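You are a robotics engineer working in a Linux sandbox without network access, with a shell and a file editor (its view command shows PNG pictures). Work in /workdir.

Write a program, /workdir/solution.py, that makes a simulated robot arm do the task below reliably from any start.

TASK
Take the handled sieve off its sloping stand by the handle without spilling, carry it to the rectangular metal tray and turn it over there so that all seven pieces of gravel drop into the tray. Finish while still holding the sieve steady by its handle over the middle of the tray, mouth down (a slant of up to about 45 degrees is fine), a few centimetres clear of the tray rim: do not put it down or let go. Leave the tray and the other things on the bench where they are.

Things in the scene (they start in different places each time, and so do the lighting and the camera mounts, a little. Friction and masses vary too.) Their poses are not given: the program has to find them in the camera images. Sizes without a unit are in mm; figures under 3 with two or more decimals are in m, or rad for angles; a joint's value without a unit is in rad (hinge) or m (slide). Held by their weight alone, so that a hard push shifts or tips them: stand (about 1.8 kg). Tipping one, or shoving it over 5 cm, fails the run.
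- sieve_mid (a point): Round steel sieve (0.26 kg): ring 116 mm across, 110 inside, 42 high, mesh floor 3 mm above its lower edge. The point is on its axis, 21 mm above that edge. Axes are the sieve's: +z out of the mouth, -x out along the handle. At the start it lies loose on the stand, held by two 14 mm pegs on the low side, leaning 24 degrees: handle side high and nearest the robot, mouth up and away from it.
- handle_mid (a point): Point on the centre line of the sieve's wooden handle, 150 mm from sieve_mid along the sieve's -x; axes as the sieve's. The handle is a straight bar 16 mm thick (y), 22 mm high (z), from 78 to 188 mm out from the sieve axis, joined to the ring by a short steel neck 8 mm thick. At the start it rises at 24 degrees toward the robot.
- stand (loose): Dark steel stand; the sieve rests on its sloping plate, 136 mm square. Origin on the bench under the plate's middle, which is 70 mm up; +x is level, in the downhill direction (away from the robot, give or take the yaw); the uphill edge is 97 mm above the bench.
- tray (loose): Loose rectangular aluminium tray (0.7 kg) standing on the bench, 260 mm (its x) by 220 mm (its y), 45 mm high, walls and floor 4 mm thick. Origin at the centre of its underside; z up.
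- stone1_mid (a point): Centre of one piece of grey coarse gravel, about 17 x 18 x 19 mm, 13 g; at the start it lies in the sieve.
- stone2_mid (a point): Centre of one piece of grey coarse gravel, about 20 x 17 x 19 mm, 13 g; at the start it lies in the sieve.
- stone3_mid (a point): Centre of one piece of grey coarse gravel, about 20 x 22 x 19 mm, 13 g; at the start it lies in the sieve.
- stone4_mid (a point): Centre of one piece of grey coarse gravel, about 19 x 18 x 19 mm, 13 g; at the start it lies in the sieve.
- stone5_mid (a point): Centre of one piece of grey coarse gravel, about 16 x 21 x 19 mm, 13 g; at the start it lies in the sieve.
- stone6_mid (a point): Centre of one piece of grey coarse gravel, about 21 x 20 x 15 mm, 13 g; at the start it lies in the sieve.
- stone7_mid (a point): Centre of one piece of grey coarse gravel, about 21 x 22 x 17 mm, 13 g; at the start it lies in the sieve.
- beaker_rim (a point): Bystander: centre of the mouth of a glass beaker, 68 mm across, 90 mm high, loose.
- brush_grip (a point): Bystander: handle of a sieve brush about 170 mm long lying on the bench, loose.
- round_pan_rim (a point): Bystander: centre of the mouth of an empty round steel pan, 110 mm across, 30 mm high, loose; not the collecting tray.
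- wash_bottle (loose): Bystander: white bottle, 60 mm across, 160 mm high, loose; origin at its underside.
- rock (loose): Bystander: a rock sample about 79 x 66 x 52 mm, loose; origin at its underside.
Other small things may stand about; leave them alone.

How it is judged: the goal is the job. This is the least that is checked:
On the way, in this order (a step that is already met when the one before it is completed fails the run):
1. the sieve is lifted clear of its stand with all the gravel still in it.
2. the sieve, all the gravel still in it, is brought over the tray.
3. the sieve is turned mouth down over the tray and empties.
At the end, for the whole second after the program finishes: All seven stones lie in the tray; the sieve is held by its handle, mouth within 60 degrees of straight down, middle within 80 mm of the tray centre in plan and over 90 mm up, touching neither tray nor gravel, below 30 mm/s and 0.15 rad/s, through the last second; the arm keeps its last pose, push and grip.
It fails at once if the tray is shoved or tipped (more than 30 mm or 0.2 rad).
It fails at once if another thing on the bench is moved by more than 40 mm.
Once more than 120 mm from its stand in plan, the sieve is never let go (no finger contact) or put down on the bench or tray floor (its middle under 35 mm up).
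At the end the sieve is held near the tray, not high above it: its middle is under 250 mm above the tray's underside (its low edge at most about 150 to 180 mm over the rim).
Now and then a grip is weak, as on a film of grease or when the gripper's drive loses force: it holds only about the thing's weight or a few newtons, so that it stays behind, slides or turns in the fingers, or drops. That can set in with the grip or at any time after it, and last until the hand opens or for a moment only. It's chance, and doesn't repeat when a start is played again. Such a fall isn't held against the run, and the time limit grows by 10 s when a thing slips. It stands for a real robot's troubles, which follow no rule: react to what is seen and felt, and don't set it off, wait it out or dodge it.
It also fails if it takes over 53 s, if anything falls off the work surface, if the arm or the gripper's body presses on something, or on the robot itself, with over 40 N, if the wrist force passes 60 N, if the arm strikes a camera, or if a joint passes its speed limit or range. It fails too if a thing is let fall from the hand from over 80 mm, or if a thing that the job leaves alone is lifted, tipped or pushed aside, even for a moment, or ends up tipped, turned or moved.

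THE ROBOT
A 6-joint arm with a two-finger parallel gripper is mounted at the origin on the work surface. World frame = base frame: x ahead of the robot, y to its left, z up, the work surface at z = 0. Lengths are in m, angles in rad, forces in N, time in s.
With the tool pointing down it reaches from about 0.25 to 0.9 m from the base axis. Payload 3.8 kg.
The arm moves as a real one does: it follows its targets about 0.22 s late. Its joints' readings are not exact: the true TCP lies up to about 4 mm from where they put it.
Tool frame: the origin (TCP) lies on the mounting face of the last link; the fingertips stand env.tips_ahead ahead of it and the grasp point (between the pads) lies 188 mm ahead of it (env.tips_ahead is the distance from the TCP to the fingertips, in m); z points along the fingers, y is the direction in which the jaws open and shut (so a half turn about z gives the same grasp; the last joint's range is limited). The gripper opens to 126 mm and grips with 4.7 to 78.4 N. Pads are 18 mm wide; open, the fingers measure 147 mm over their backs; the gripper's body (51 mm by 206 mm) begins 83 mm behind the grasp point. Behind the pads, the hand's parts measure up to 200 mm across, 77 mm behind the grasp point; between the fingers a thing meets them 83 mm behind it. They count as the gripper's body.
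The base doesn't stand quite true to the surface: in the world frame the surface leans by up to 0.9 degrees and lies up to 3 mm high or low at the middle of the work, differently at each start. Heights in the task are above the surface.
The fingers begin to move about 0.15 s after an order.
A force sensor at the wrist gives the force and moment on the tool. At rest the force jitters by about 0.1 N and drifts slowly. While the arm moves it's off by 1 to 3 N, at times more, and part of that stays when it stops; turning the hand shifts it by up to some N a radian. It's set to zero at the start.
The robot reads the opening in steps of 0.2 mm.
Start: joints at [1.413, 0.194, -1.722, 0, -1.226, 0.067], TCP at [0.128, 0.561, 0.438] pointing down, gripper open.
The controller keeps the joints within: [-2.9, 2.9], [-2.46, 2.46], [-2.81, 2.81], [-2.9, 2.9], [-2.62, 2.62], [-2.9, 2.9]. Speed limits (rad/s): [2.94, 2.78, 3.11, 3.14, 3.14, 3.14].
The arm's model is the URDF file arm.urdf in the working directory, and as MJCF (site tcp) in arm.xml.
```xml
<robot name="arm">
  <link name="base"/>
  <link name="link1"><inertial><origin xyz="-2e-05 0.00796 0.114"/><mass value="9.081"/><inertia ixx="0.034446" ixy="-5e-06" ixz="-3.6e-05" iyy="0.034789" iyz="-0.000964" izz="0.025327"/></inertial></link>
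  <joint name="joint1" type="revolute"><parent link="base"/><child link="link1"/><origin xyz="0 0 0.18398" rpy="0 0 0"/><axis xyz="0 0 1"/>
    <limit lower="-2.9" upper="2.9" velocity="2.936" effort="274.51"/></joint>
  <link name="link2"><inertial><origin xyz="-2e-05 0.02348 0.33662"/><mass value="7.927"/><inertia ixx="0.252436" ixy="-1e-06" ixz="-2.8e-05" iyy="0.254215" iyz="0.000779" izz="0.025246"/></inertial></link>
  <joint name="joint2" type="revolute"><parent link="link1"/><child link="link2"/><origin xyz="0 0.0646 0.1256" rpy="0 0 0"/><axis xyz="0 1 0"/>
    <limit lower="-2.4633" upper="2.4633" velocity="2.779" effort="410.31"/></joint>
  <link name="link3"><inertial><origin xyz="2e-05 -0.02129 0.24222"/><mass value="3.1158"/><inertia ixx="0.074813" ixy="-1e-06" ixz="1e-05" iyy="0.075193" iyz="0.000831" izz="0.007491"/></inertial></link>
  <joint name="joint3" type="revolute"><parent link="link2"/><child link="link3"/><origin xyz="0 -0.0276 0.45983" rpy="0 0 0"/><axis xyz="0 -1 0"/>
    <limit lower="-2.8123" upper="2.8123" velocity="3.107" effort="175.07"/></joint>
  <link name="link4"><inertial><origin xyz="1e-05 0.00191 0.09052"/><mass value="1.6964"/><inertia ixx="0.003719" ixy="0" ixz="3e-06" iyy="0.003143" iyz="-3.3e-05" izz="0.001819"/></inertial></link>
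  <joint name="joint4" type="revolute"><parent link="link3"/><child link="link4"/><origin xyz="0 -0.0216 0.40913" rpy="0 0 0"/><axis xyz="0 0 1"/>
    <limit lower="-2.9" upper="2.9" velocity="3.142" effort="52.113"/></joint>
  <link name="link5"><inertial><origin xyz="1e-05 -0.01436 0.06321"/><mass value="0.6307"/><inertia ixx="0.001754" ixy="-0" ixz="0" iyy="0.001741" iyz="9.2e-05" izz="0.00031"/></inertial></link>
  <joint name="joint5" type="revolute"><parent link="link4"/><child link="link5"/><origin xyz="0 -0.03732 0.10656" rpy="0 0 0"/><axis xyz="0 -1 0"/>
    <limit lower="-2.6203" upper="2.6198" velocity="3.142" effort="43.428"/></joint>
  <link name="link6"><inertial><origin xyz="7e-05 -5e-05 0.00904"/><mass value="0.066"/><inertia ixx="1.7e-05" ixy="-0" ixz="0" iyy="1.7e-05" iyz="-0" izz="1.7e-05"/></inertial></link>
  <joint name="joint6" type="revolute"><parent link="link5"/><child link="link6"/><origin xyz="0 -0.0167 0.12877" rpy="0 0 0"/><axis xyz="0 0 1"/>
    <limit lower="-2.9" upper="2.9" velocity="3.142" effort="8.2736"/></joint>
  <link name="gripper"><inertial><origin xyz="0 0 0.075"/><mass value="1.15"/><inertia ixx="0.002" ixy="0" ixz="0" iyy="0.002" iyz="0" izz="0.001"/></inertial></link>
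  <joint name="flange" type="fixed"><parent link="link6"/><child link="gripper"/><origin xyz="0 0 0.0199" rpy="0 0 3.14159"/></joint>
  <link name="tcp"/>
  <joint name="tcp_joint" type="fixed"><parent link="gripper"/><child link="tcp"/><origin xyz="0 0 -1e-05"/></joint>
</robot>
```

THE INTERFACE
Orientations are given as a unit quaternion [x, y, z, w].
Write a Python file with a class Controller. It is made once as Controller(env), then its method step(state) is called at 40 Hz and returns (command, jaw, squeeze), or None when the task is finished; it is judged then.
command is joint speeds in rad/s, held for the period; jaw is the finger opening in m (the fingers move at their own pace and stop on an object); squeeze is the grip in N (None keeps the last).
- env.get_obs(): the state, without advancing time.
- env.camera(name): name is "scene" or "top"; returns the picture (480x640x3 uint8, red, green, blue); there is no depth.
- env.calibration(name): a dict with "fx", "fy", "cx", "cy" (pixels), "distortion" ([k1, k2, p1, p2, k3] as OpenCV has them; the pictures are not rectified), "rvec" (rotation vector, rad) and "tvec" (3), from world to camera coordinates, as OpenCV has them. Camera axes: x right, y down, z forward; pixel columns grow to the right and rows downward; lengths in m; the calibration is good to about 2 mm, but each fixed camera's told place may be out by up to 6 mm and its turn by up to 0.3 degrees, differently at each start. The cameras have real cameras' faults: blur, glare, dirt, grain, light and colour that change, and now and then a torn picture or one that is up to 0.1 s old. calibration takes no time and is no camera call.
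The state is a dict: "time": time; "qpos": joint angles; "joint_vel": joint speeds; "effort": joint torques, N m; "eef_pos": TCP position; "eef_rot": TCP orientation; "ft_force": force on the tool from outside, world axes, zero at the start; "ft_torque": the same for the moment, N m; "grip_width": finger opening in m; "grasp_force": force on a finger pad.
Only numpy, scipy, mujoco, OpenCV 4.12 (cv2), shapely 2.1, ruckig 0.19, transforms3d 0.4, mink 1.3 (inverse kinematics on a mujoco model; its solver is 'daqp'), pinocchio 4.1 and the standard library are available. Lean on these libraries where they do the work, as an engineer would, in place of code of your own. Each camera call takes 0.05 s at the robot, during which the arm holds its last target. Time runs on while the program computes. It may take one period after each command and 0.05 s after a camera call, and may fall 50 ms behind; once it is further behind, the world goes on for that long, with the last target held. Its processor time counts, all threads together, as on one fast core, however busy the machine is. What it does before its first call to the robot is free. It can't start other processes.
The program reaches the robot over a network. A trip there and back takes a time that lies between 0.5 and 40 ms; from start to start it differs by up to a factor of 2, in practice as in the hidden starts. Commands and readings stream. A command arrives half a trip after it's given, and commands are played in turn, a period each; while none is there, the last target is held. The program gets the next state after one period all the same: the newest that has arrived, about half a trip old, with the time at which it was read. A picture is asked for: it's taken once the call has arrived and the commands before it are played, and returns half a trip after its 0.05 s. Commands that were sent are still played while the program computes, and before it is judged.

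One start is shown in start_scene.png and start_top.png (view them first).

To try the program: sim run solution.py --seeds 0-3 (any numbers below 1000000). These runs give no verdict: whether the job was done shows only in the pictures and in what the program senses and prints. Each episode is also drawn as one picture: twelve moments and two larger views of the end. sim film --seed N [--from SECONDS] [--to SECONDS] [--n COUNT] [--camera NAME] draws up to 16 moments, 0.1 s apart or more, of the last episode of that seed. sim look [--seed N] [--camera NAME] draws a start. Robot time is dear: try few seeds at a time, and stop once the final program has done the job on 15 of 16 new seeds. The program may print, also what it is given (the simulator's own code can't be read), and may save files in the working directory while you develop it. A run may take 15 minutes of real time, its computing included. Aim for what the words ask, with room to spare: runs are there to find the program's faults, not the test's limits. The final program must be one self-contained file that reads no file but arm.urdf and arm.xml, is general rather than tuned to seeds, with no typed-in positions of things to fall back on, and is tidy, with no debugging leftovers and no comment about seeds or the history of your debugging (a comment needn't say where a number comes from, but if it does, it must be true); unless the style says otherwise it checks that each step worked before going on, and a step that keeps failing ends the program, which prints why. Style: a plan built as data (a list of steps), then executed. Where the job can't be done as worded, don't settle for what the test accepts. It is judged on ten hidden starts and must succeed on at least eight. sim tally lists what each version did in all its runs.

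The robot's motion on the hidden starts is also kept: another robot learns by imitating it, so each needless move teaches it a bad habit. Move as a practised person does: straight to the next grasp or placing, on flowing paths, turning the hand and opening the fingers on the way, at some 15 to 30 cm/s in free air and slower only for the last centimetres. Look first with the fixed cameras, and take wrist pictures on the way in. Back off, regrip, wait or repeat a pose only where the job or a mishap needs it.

View /workdir/start_scene.png

View /workdir/start_top.png

```bash
cd /workdir; ls -la; cat arm.xml; sim --help; sim run --help; sim look --help; sim film --help; nproc
```

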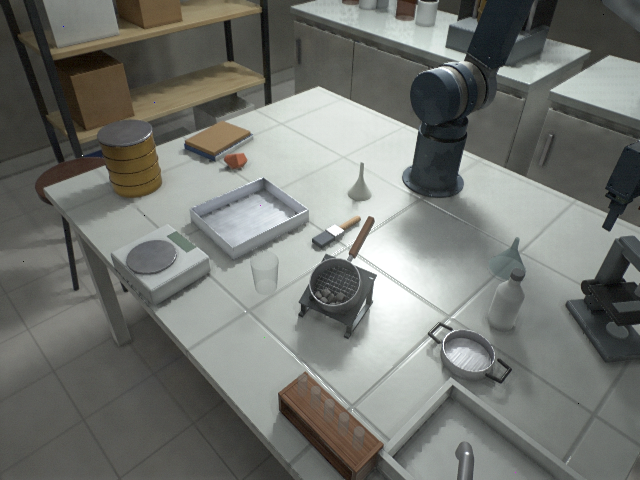

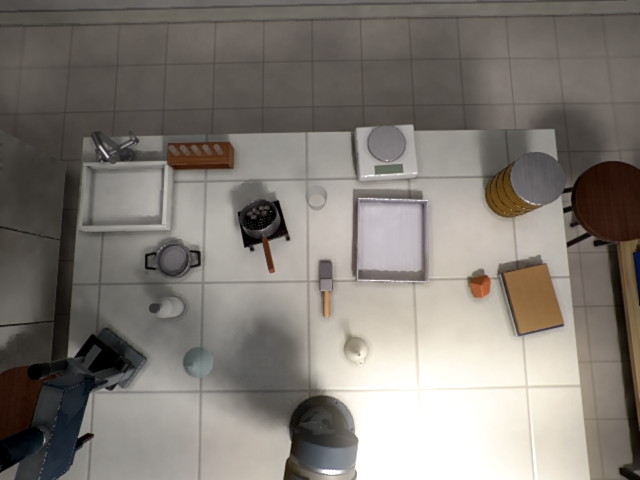

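```text
total 788
drwxr-xr-x  3 agent agent   4096 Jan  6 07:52 .
drwxr-xr-x 23 root  root    4096 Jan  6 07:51 ..
-rw-r--r--  1 agent agent   3053 Jan  1  1970 arm.urdf
-rw-r--r--  1 agent agent   2087 Jan  1  1970 arm.xml
drwxr-xr-x  2 agent agent   4096 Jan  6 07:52 pics
-rw-r--r--  1 agent agent 480065 Jan  1  1970 start_scene.png
-rw-r--r--  1 agent agent 302014 Jan  1  1970 start_top.png
<mujoco model="arm">
  <compiler angle="radian" eulerseq="XYZ"/>
  <worldbody>
    <body name="link1" pos="0 0 0.18398" euler="0 0 0">
      <joint name="joint1" axis="0 0 1" range="-2.9 2.9" armature="11.5"/>
      <inertial pos="-2e-05 0.00796 0.114" mass="9.081" fullinertia="0.034446 0.034789 0.025327 -5e-06 -3.6e-05 -0.000964"/>
      <body name="link2" pos="0 0.0646 0.1256" euler="0 0 0">
        <joint name="joint2" axis="0 1 0" range="-2.4633 2.4633" armature="19.7"/>
        <inertial pos="-2e-05 0.02348 0.33662" mass="7.927" fullinertia="0.252436 0.254215 0.025246 -1e-06 -2.8e-05 0.000779"/>
        <body name="link3" pos="0 -0.0276 0.45983" euler="0 0 0">
          <joint name="joint3" axis="0 -1 0" range="-2.8123 2.8123" armature="6.49"/>
          <inertial pos="2e-05 -0.02129 0.24222" mass="3.1158" fullinertia="0.074813 0.075193 0.007491 -1e-06 1e-05 0.000831"/>
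          <body name="link4" pos="0 -0.0216 0.40913" euler="0 0 0">
            <joint name="joint4" axis="0 0 1" range="-2.9 2.9" armature="0.256"/>
            <inertial pos="1e-05 0.00191 0.09052" mass="1.6964" fullinertia="0.003719 0.003143 0.001819 0 3e-06 -3.3e-05"/>
            <body name="link5" pos="0 -0.03732 0.10656" euler="0 0 0">
              <joint name="joint5" axis="0 -1 0" range="-2.6203 2.6198" armature="0.24"/>
              <inertial pos="1e-05 -0.01436 0.06321" mass="0.6307" fullinertia="0.001754 0.001741 0.00031 -0 0 9.2e-05"/>
              <body name="link6" pos="0 -0.0167 0.12877" euler="0 0 0">
                <joint name="joint6" axis="0 0 1" range="-2.9 2.9" armature="0.0208"/>
                <inertial pos="7e-05 -5e-05 0.00904" mass="0.066" fullinertia="1.7e-05 1.7e-05 1.7e-05 -0 0 -0"/>
                <body name="gripper" pos="0 0 0.0199" euler="0 0 3.14159">
                  <inertial pos="0 0 0.075" mass="1.15" diaginertia="0.002 0.002 0.001"/>
                  <site name="tcp" pos="0 0 -1e-05"/>
                </body>
              </body>
            </body>
          </body>
        </body>
      </body>
    </body>
  </worldbody>
</mujoco>usage: sim [-h] {run,look,film,tally} ...

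positional arguments:
  {run,look,film,tally}

options:
  -h, --help            show this help message and exit
usage: sim run [-h] [--seeds SEEDS] [--film] program

positional arguments:
  program

options:
  -h, --help     show this help message and exit
  --seeds SEEDS
  --film
usage: sim look [-h] [--seed SEED] [--camera CAMERA]

options:
  -h, --help       show this help message and exit
  --seed SEED
  --camera CAMERA
usage: sim film [-h] [--seed SEED] [--from START] [--to STOP] [--n N]
                [--camera CAMERA]

options:
  -h, --help       show this help message and exit
  --seed SEED
  --from START
  --to STOP
  --n N
  --camera CAMERA
4
```

```bash
cd /workdir; mkdir -p data; cat > grab.py <<'E'
import numpy as np, pickle, time, os
class Controller:
    def __init__(s, env):
        s.env=env
        print([a for a in dir(env) if not a.startswith('_')], env.tips_ahead)
    def step(s, st):
        d={'st':st}
        for c in ('top','scene'):
            d[c]=[s.env.camera(c) for _ in range(3)]
            d[c+'_cal']=s.env.calibration(c)
        n=len(os.listdir('data'))
        pickle.dump(d,open(f'data/{n:03d}.pkl','wb'))
        print(n, st, d['top_cal'], d['scene_cal'])
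        return None
E
time sim run grab.py --seeds 0-1; ls data pics; time sim look --seed 2; ls pics
```

```text
seed 0: ran (1.65 s)
  peaks (forces smoothed over 0.04 s; joint_speed as a share of its limit): {'wrist_N': 0.04, 'joint_speed': 0.0}
  printed:
    ['MotionError', 'calibration', 'camera', 'get_obs', 'tips_ahead'] 0.1992
    1 {'time': 0.0, 'qpos': array([ 1.41319843e+00,  1.94224820e-01, -1.72381932e+00,  7.71753789e-05,
           -1.22569484e+00,  6.71960331e-02]), 'joint_vel': array([ 1.77788279e-03, -9.70928250e-04, -3.63884049e-03, -1.21355502e-03,
           -2.52078360e-03,  4.86775928e-05]), 'effort': array([ 4.24563011e-03, -5.17023872e+01,  2.33410906e+01, -9.01793830e-01,
           -4.15873917e-02,  3.82552511e-03]), 'eef_pos': array([0.12811424, 0.56017451, 0.43660543]), 'eef_rot': array([ 7.81962148e-01,  6.23324992e-01, -8.16835393e-04,  6.96976619e-04]), 'ft_force': array([0., 0., 0.]), 'ft_torque': array([-5.26619889e-05, -7.40971008e-04,  4.48221069e-04]), 'grasp_force': 0.0, 'grip_width': 0.12627} {'fx': 392.82, 'fy': 392.22, 'cx': 321.86, 'cy': 243.25, 'distortion': array([-0.05363,  0.0599 ,  0.00045,  0.00134, -0.0205 ]), 'rvec': array([ 2.13510235, -2.15180106,  0.14923968]), 'tvec': array([-0.01259529,  0.56820391,  1.17327794])} {'fx': 489.59, 'fy': 489.59, 'cx': 316.41, 'cy': 217.19, 'distortion': array([0., 0., 0., 0., 0.]), 'rvec': array([ 0.9180794 ,  2.42392185, -1.12502239]), 'tvec': array([ 0.40220435, -0.14661203,  1.603681  ])}
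seed 1: ran (1.63 s)
  peaks (forces smoothed over 0.04 s; joint_speed as a share of its limit): {'wrist_N': 0.02, 'joint_speed': 0.0}
  printed:
    ['MotionError', 'calibration', 'camera', 'get_obs', 'tips_ahead'] 0.1992
    0 {'time': 0.0, 'qpos': array([ 1.41320909e+00,  1.94217253e-01, -1.72382700e+00,  7.84172885e-05,
           -1.22569859e+00,  6.72009197e-02]), 'joint_vel': array([-0.00046273,  0.00060813, -0.00249421,  0.00013335,  0.00284679,
            0.00239209]), 'effort': array([-4.40647785e-01, -5.10240281e+01,  2.34643615e+01, -9.33251585e-01,
            1.37230247e-03,  8.91206828e-03]), 'eef_pos': array([0.12810746, 0.56017192, 0.43660599]), 'eef_rot': array([ 7.81960476e-01,  6.23327086e-01, -8.18649870e-04,  6.97854217e-04]), 'ft_force': array([0., 0., 0.]), 'ft_torque': array([0.00858828, 0.00572519, 0.00323616]), 'grasp_force': 0.0, 'grip_width': 0.12627} {'fx': 392.82, 'fy': 392.22, 'cx': 321.86, 'cy': 243.25, 'distortion': array([-0.05363,  0.0599 ,  0.00045,  0.00134, -0.0205 ]), 'rvec': array([ 2.12554958, -2.16891588,  0.15092593]), 'tvec': array([0.00976669, 0.56490504, 1.19552768])} {'fx': 489.59, 'fy': 489.59, 'cx': 316.41, 'cy': 217.19, 'distortion': array([0., 0., 0., 0., 0.]), 'rvec': array([ 0.9349587 ,  2.38901683, -1.14227702]), 'tvec': array([ 0.39115367, -0.15780633,  1.57865671])}
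2 run
data:
000.pkl
001.pkl

pics:
picture: /workdir/pics/look_1.png
look_1.png

real	0m7.625s
user	0m0.024s
sys	0m0.004s

real	0m3.346s
user	0m0.021s
sys	0m0.006s
```

```bash
cd /workdir; rm data/*; sed -i 's/n=len(os.listdir(.data.))/n=int(abs(d["top_cal"]["tvec"][0])*1e7)%1000000/; s/{n:03d}/{n:06d}/; s/print(n, st.*/print("id",n)/; /print(\[a/d' grab.py; sim run grab.py --seeds 0-19 > grab.log; cat > ren.py <<'E'
import re,os
t=open('grab.log').read()
for s,i in re.findall(r'seed (\d+):.*?id (\d+)',t,re.S):
    os.rename(f'data/{int(i):06d}.pkl',f'data/s{int(s):03d}.pkl')
E
python ren.py; ls data; cat > mont.py <<'E'
import pickle,cv2,numpy as np,glob
fs=sorted(glob.glob('data/s*.pkl'))
D=[pickle.load(open(f,'rb')) for f in fs]
for c in('top','scene'):
  for k in range(0,len(D),12):
    ims=[d[c][0][:,:,::-1] for d in D[k:k+12]]
    while len(ims)<12: ims.append(ims[0]*0)
    cv2.imwrite(f'pics/m_{c}{k}.png',np.vstack([np.hstack(ims[i*3:i*3+3]) for i in range(4)]))
E
python mont.py
```

View /workdir/pics/m_top0.png

View /workdir/pics/m_scene0.png

```text
s000.pkl
s001.pkl
s002.pkl
s003.pkl
s004.pkl
s005.pkl
s006.pkl
s007.pkl
s008.pkl
s009.pkl
s010.pkl
s011.pkl
s012.pkl
s013.pkl
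s014.pkl
s015.pkl
s016.pkl
s017.pkl
s018.pkl
s019.pkl
```

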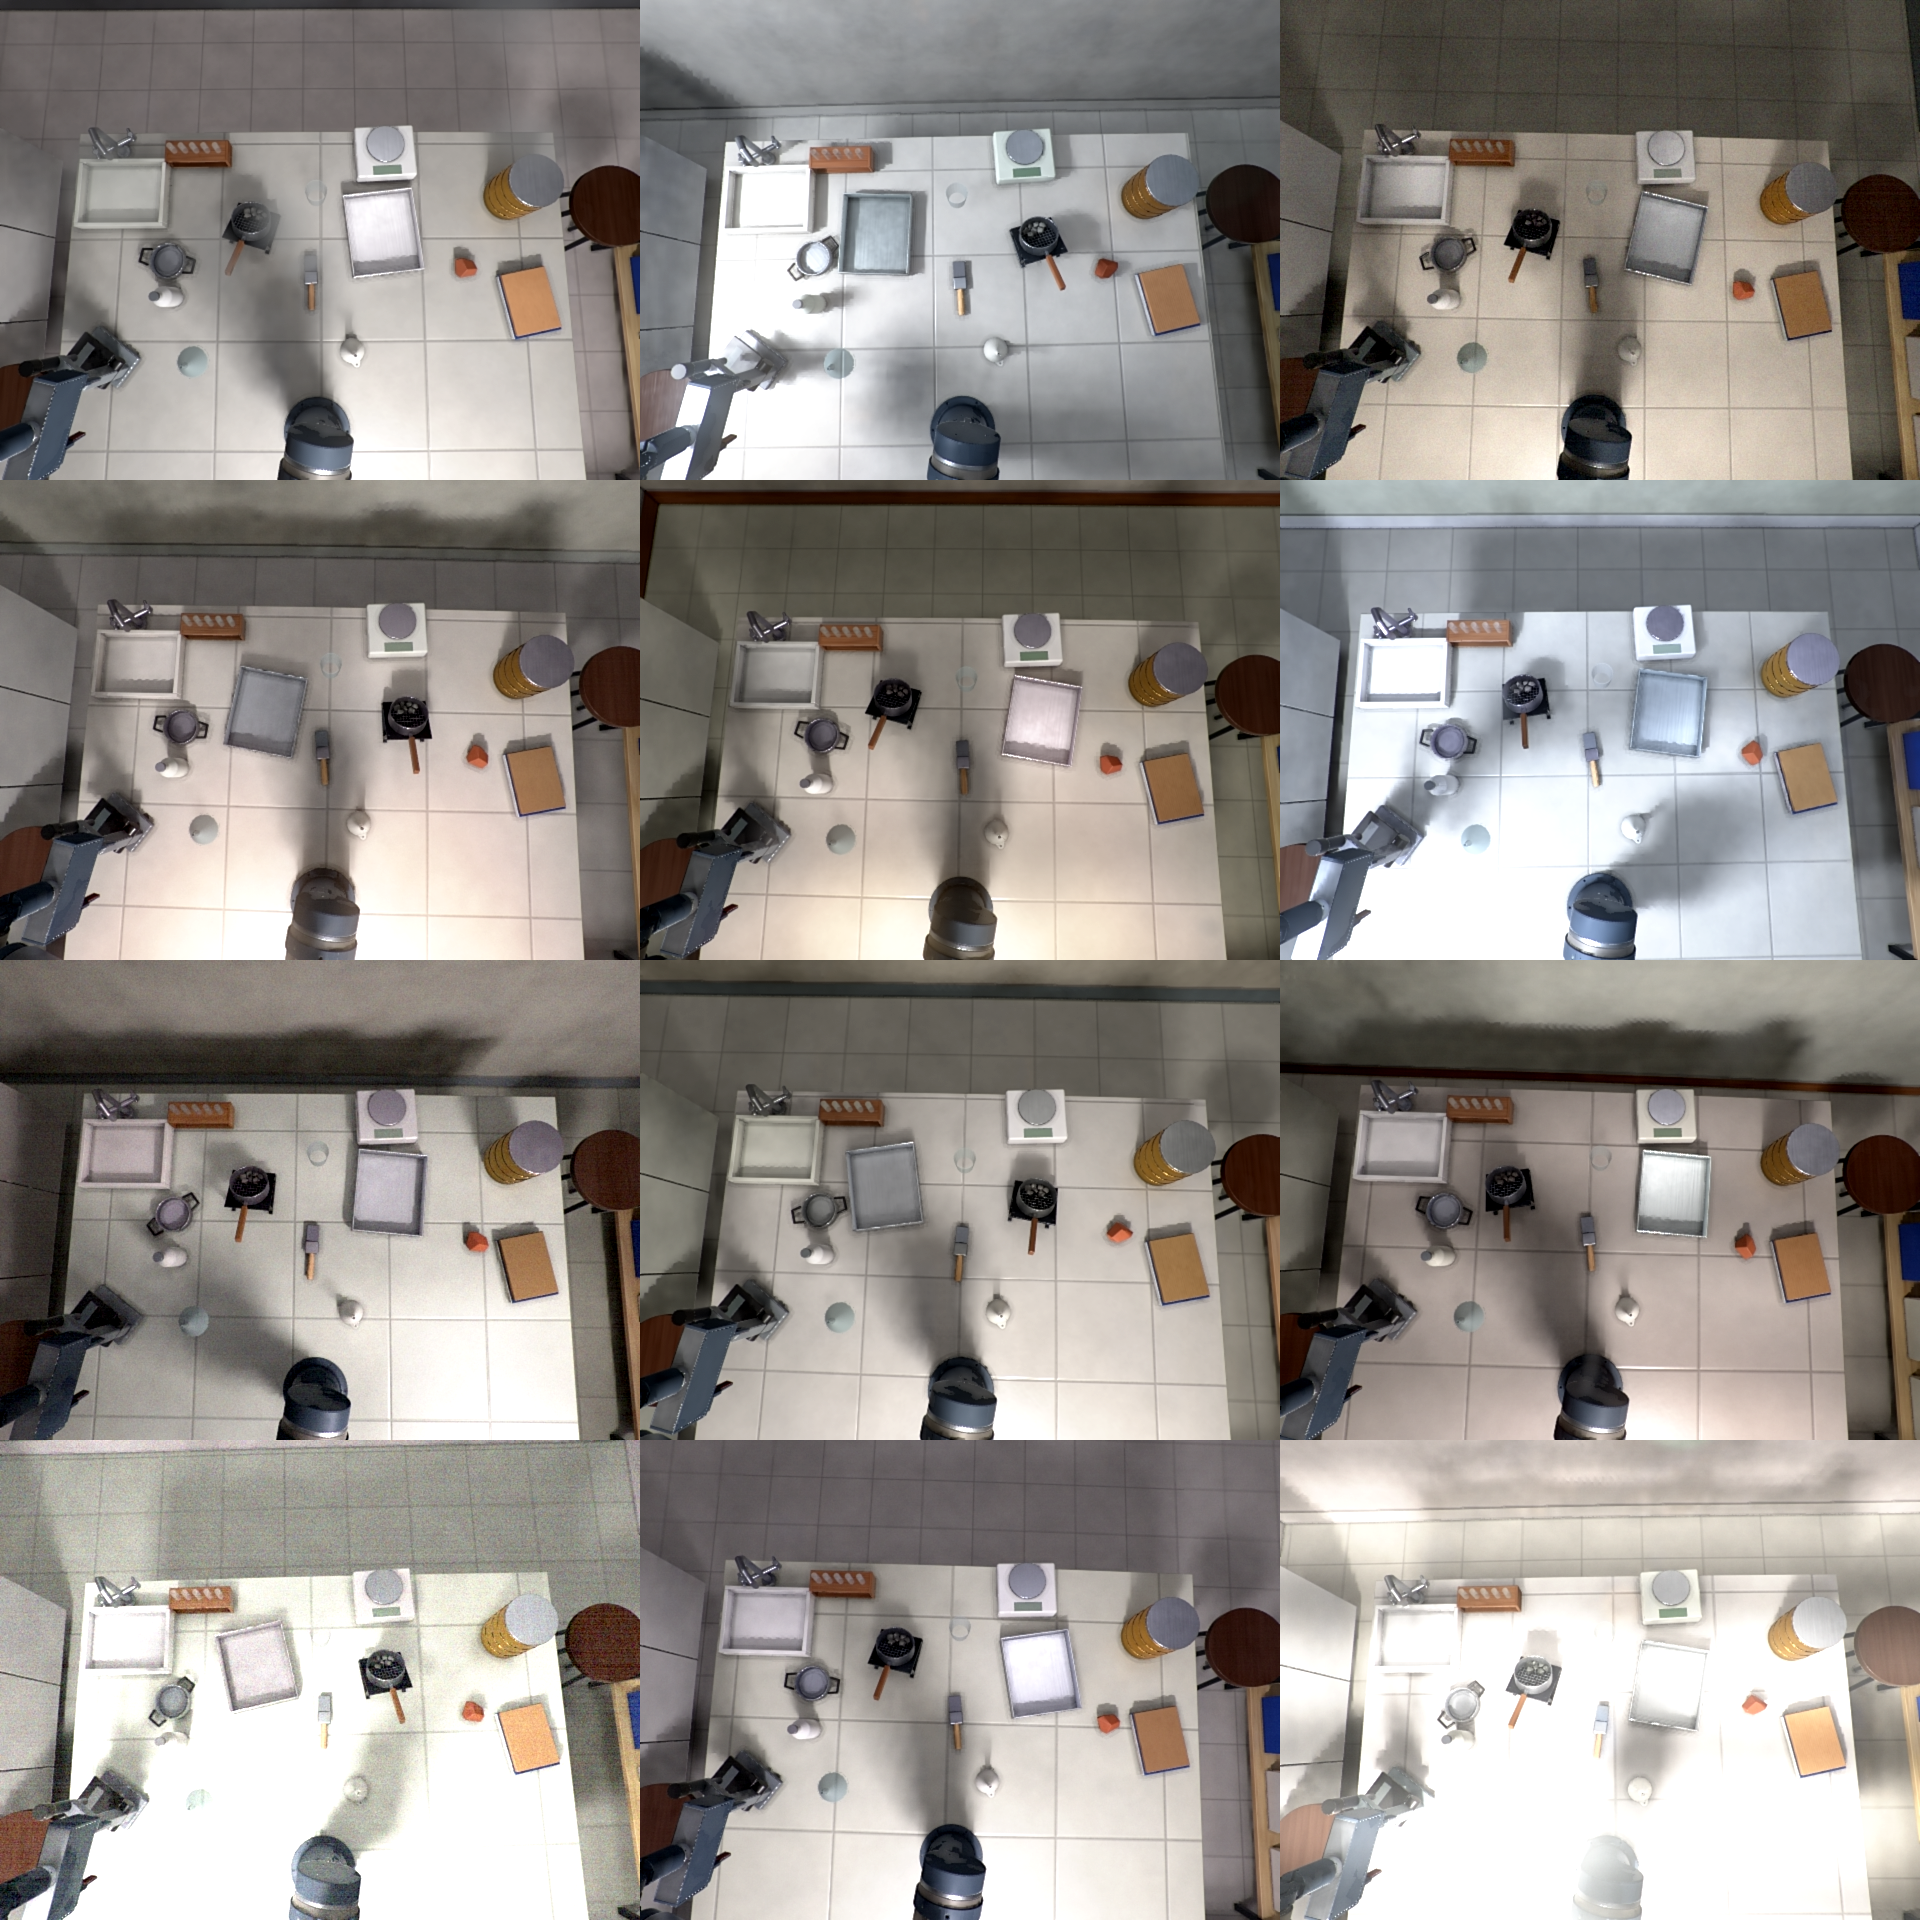

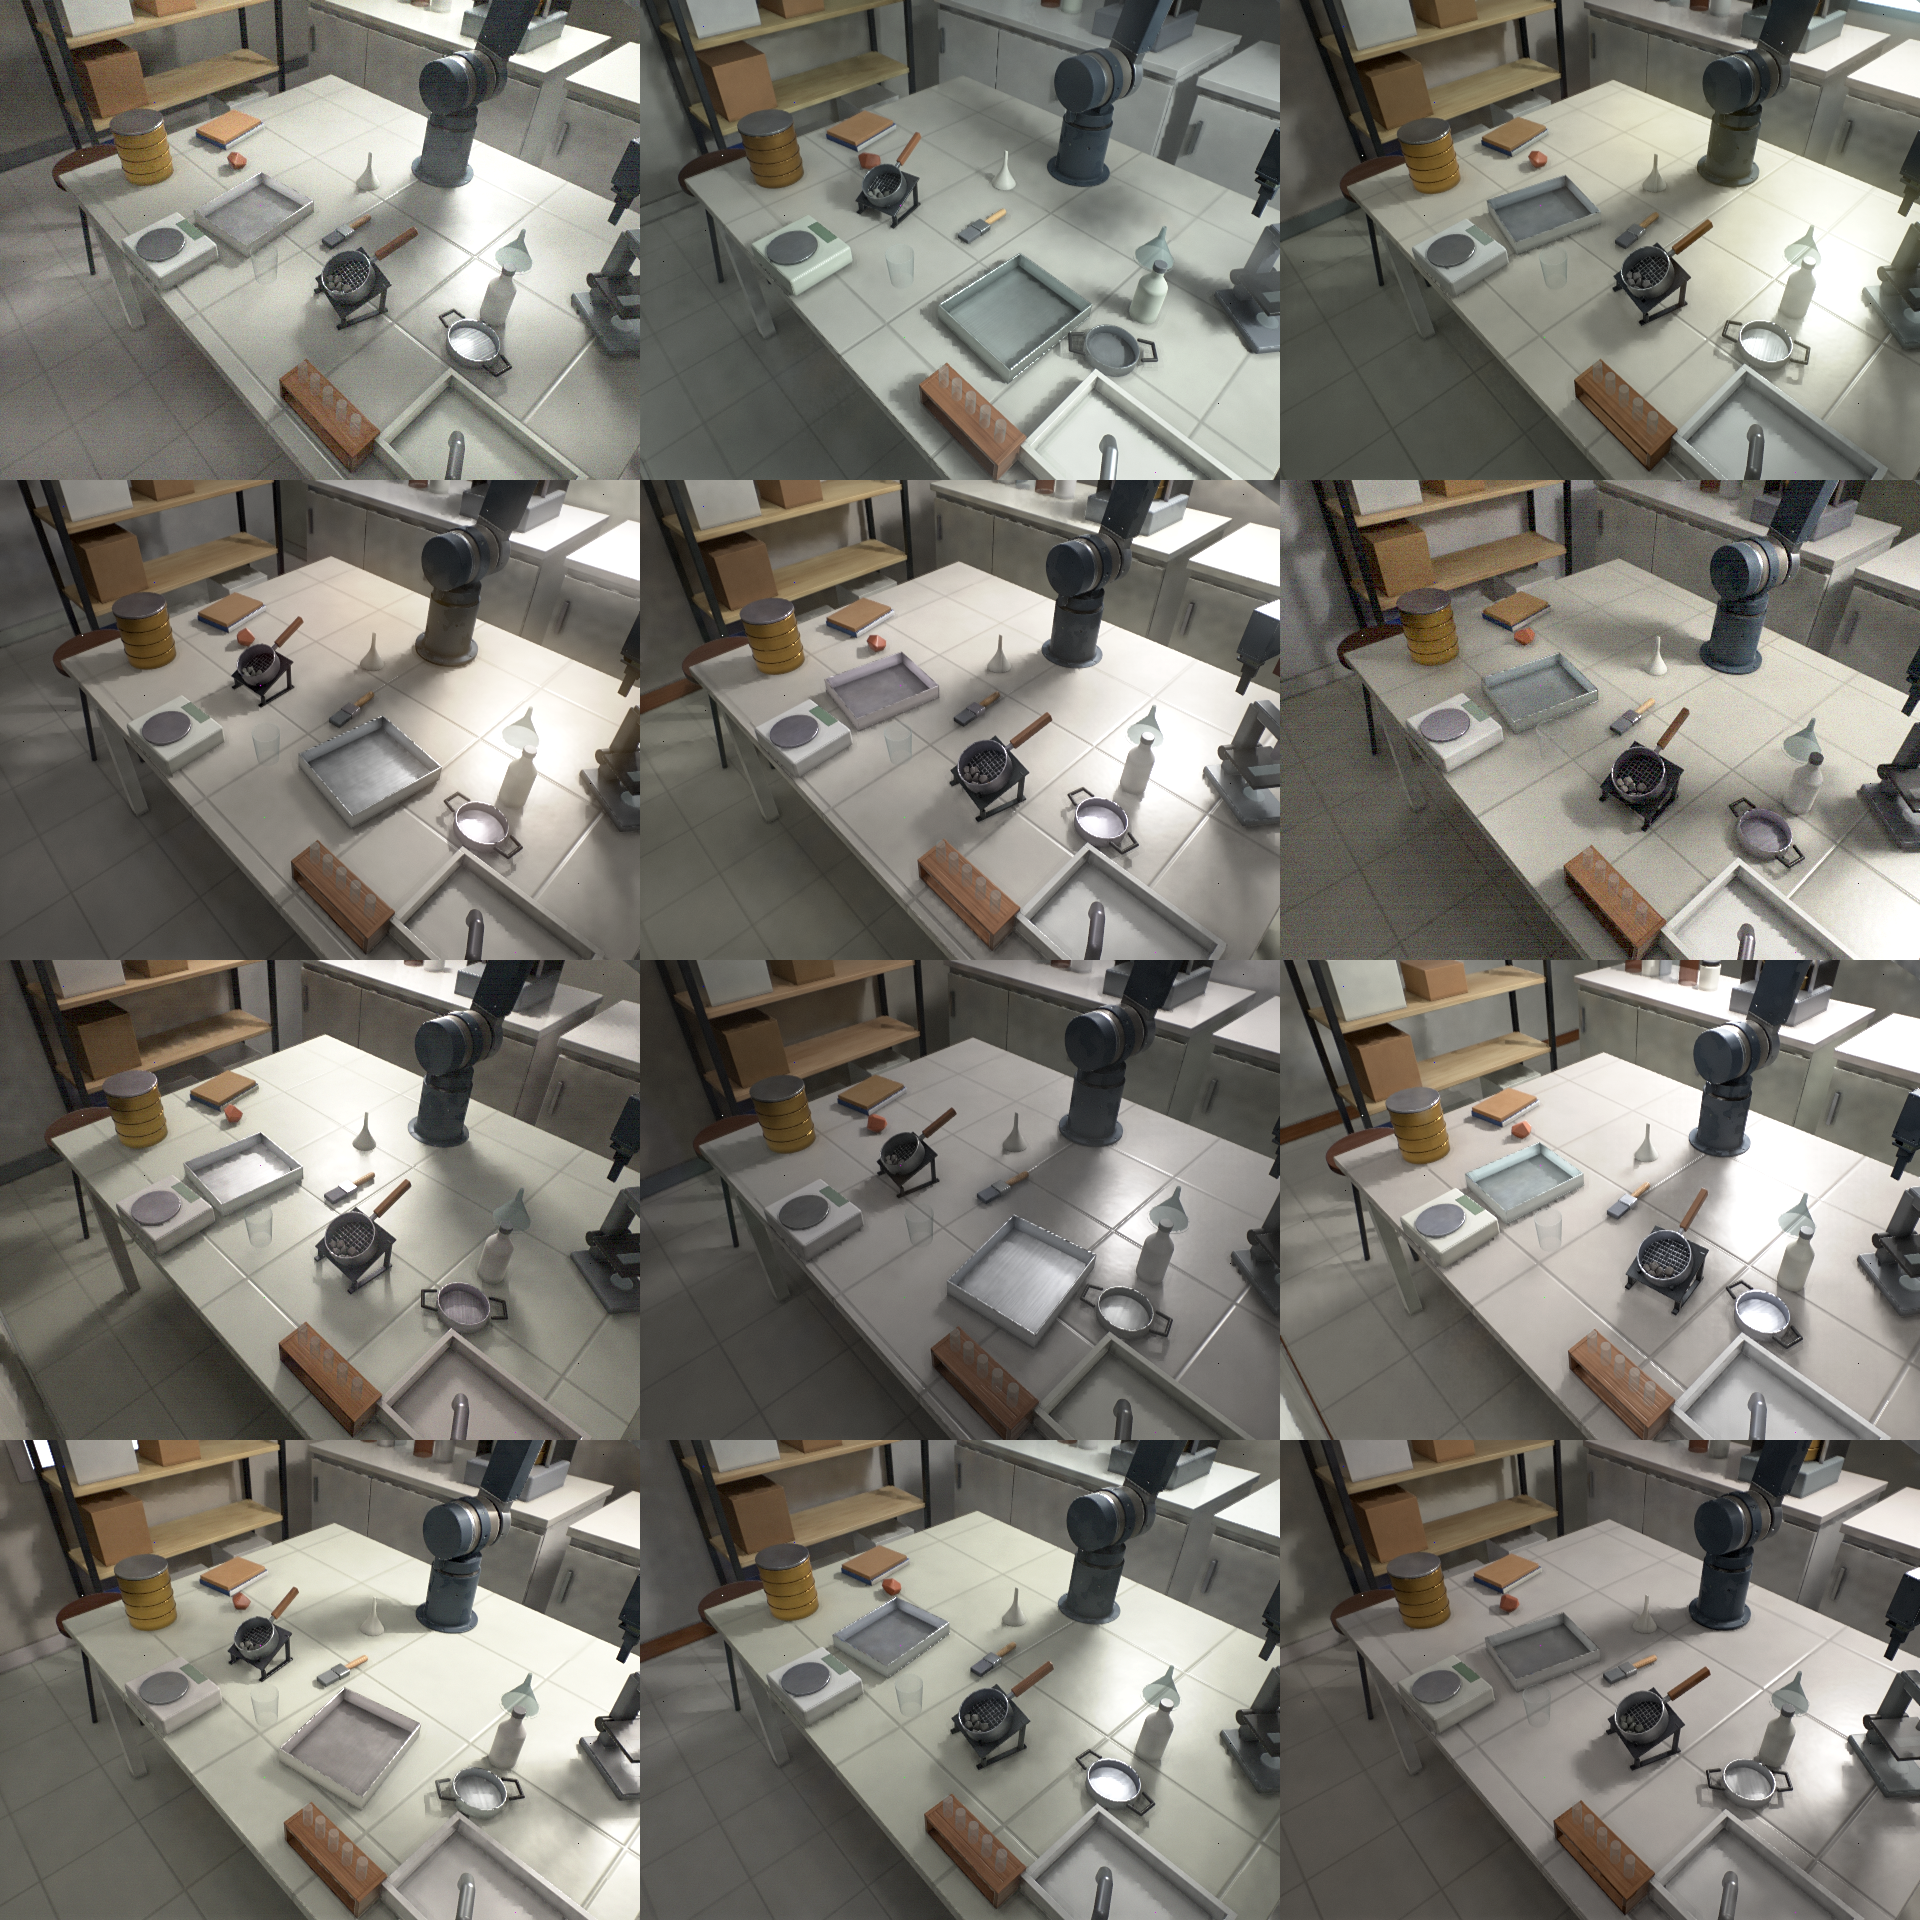

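```bash
cd /workdir; cat > z.py <<'E'
import pickle,cv2,numpy as np,glob
from scipy.spatial.transform import Rotation as R
fs=sorted(glob.glob('data/s*.pkl'))
D=[pickle.load(open(f,'rb')) for f in fs]
for c in('top','scene'):
    k=D[0][c+'_cal']; print(c,-R.from_rotvec(k['rvec']).as_matrix().T@k['tvec'])
def crop(i,c,x,y,r=60,s=6):
    im=np.mean(D[i][c],0).astype(np.uint8)[:,:,::-1]
    return cv2.resize(im[y-r:y+r,x-r:x+r],None,fx=s,fy=s,interpolation=cv2.INTER_CUBIC)
cv2.imwrite('pics/z.png',np.vstack([np.hstack([crop(4,'top',250,235,50,6),crop(4,'scene',360,285,60,5),crop(3,'scene',270,180,50,6)]),np.hstack([crop(11,'top',250,240,50,6),crop(11,'top',388,245,60,5),crop(11,'scene',265,210,75,4)])]))
def ortho(d,c,z):
    k=d[c+'_cal'];X,Y=np.meshgrid(np.arange(1.0,0.0,-.002),np.arange(.8,-.8,-.002),indexing='ij')
    P=np.stack([X,Y,X*0+z],-1).reshape(-1,3)
    K=np.array([[k['fx'],0,k['cx']],[0,k['fy'],k['cy']],[0,0,1]])
    uv=cv2.projectPoints(P,k['rvec'],k['tvec'],K,k['distortion'])[0].reshape(*X.shape,2).astype(np.float32)
    o=cv2.remap(np.mean(d[c],0).astype(np.uint8)[:,:,::-1],uv,None,cv2.INTER_LINEAR)
    o[::50]//=2;o[:,::50]//=2
    return o
cv2.imwrite('pics/o.png',np.vstack([np.hstack([ortho(D[i],c,0.0) for c in('top','scene')]) for i in (4,3)]))
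E
python z.py
```

View /workdir/pics/z.png

View /workdir/pics/o.png

View /workdir/pics/m_top12.png

```text
top [ 0.392688   -0.02348403  1.24291596]
scene [1.19322312 0.70910271 0.91019124]
```

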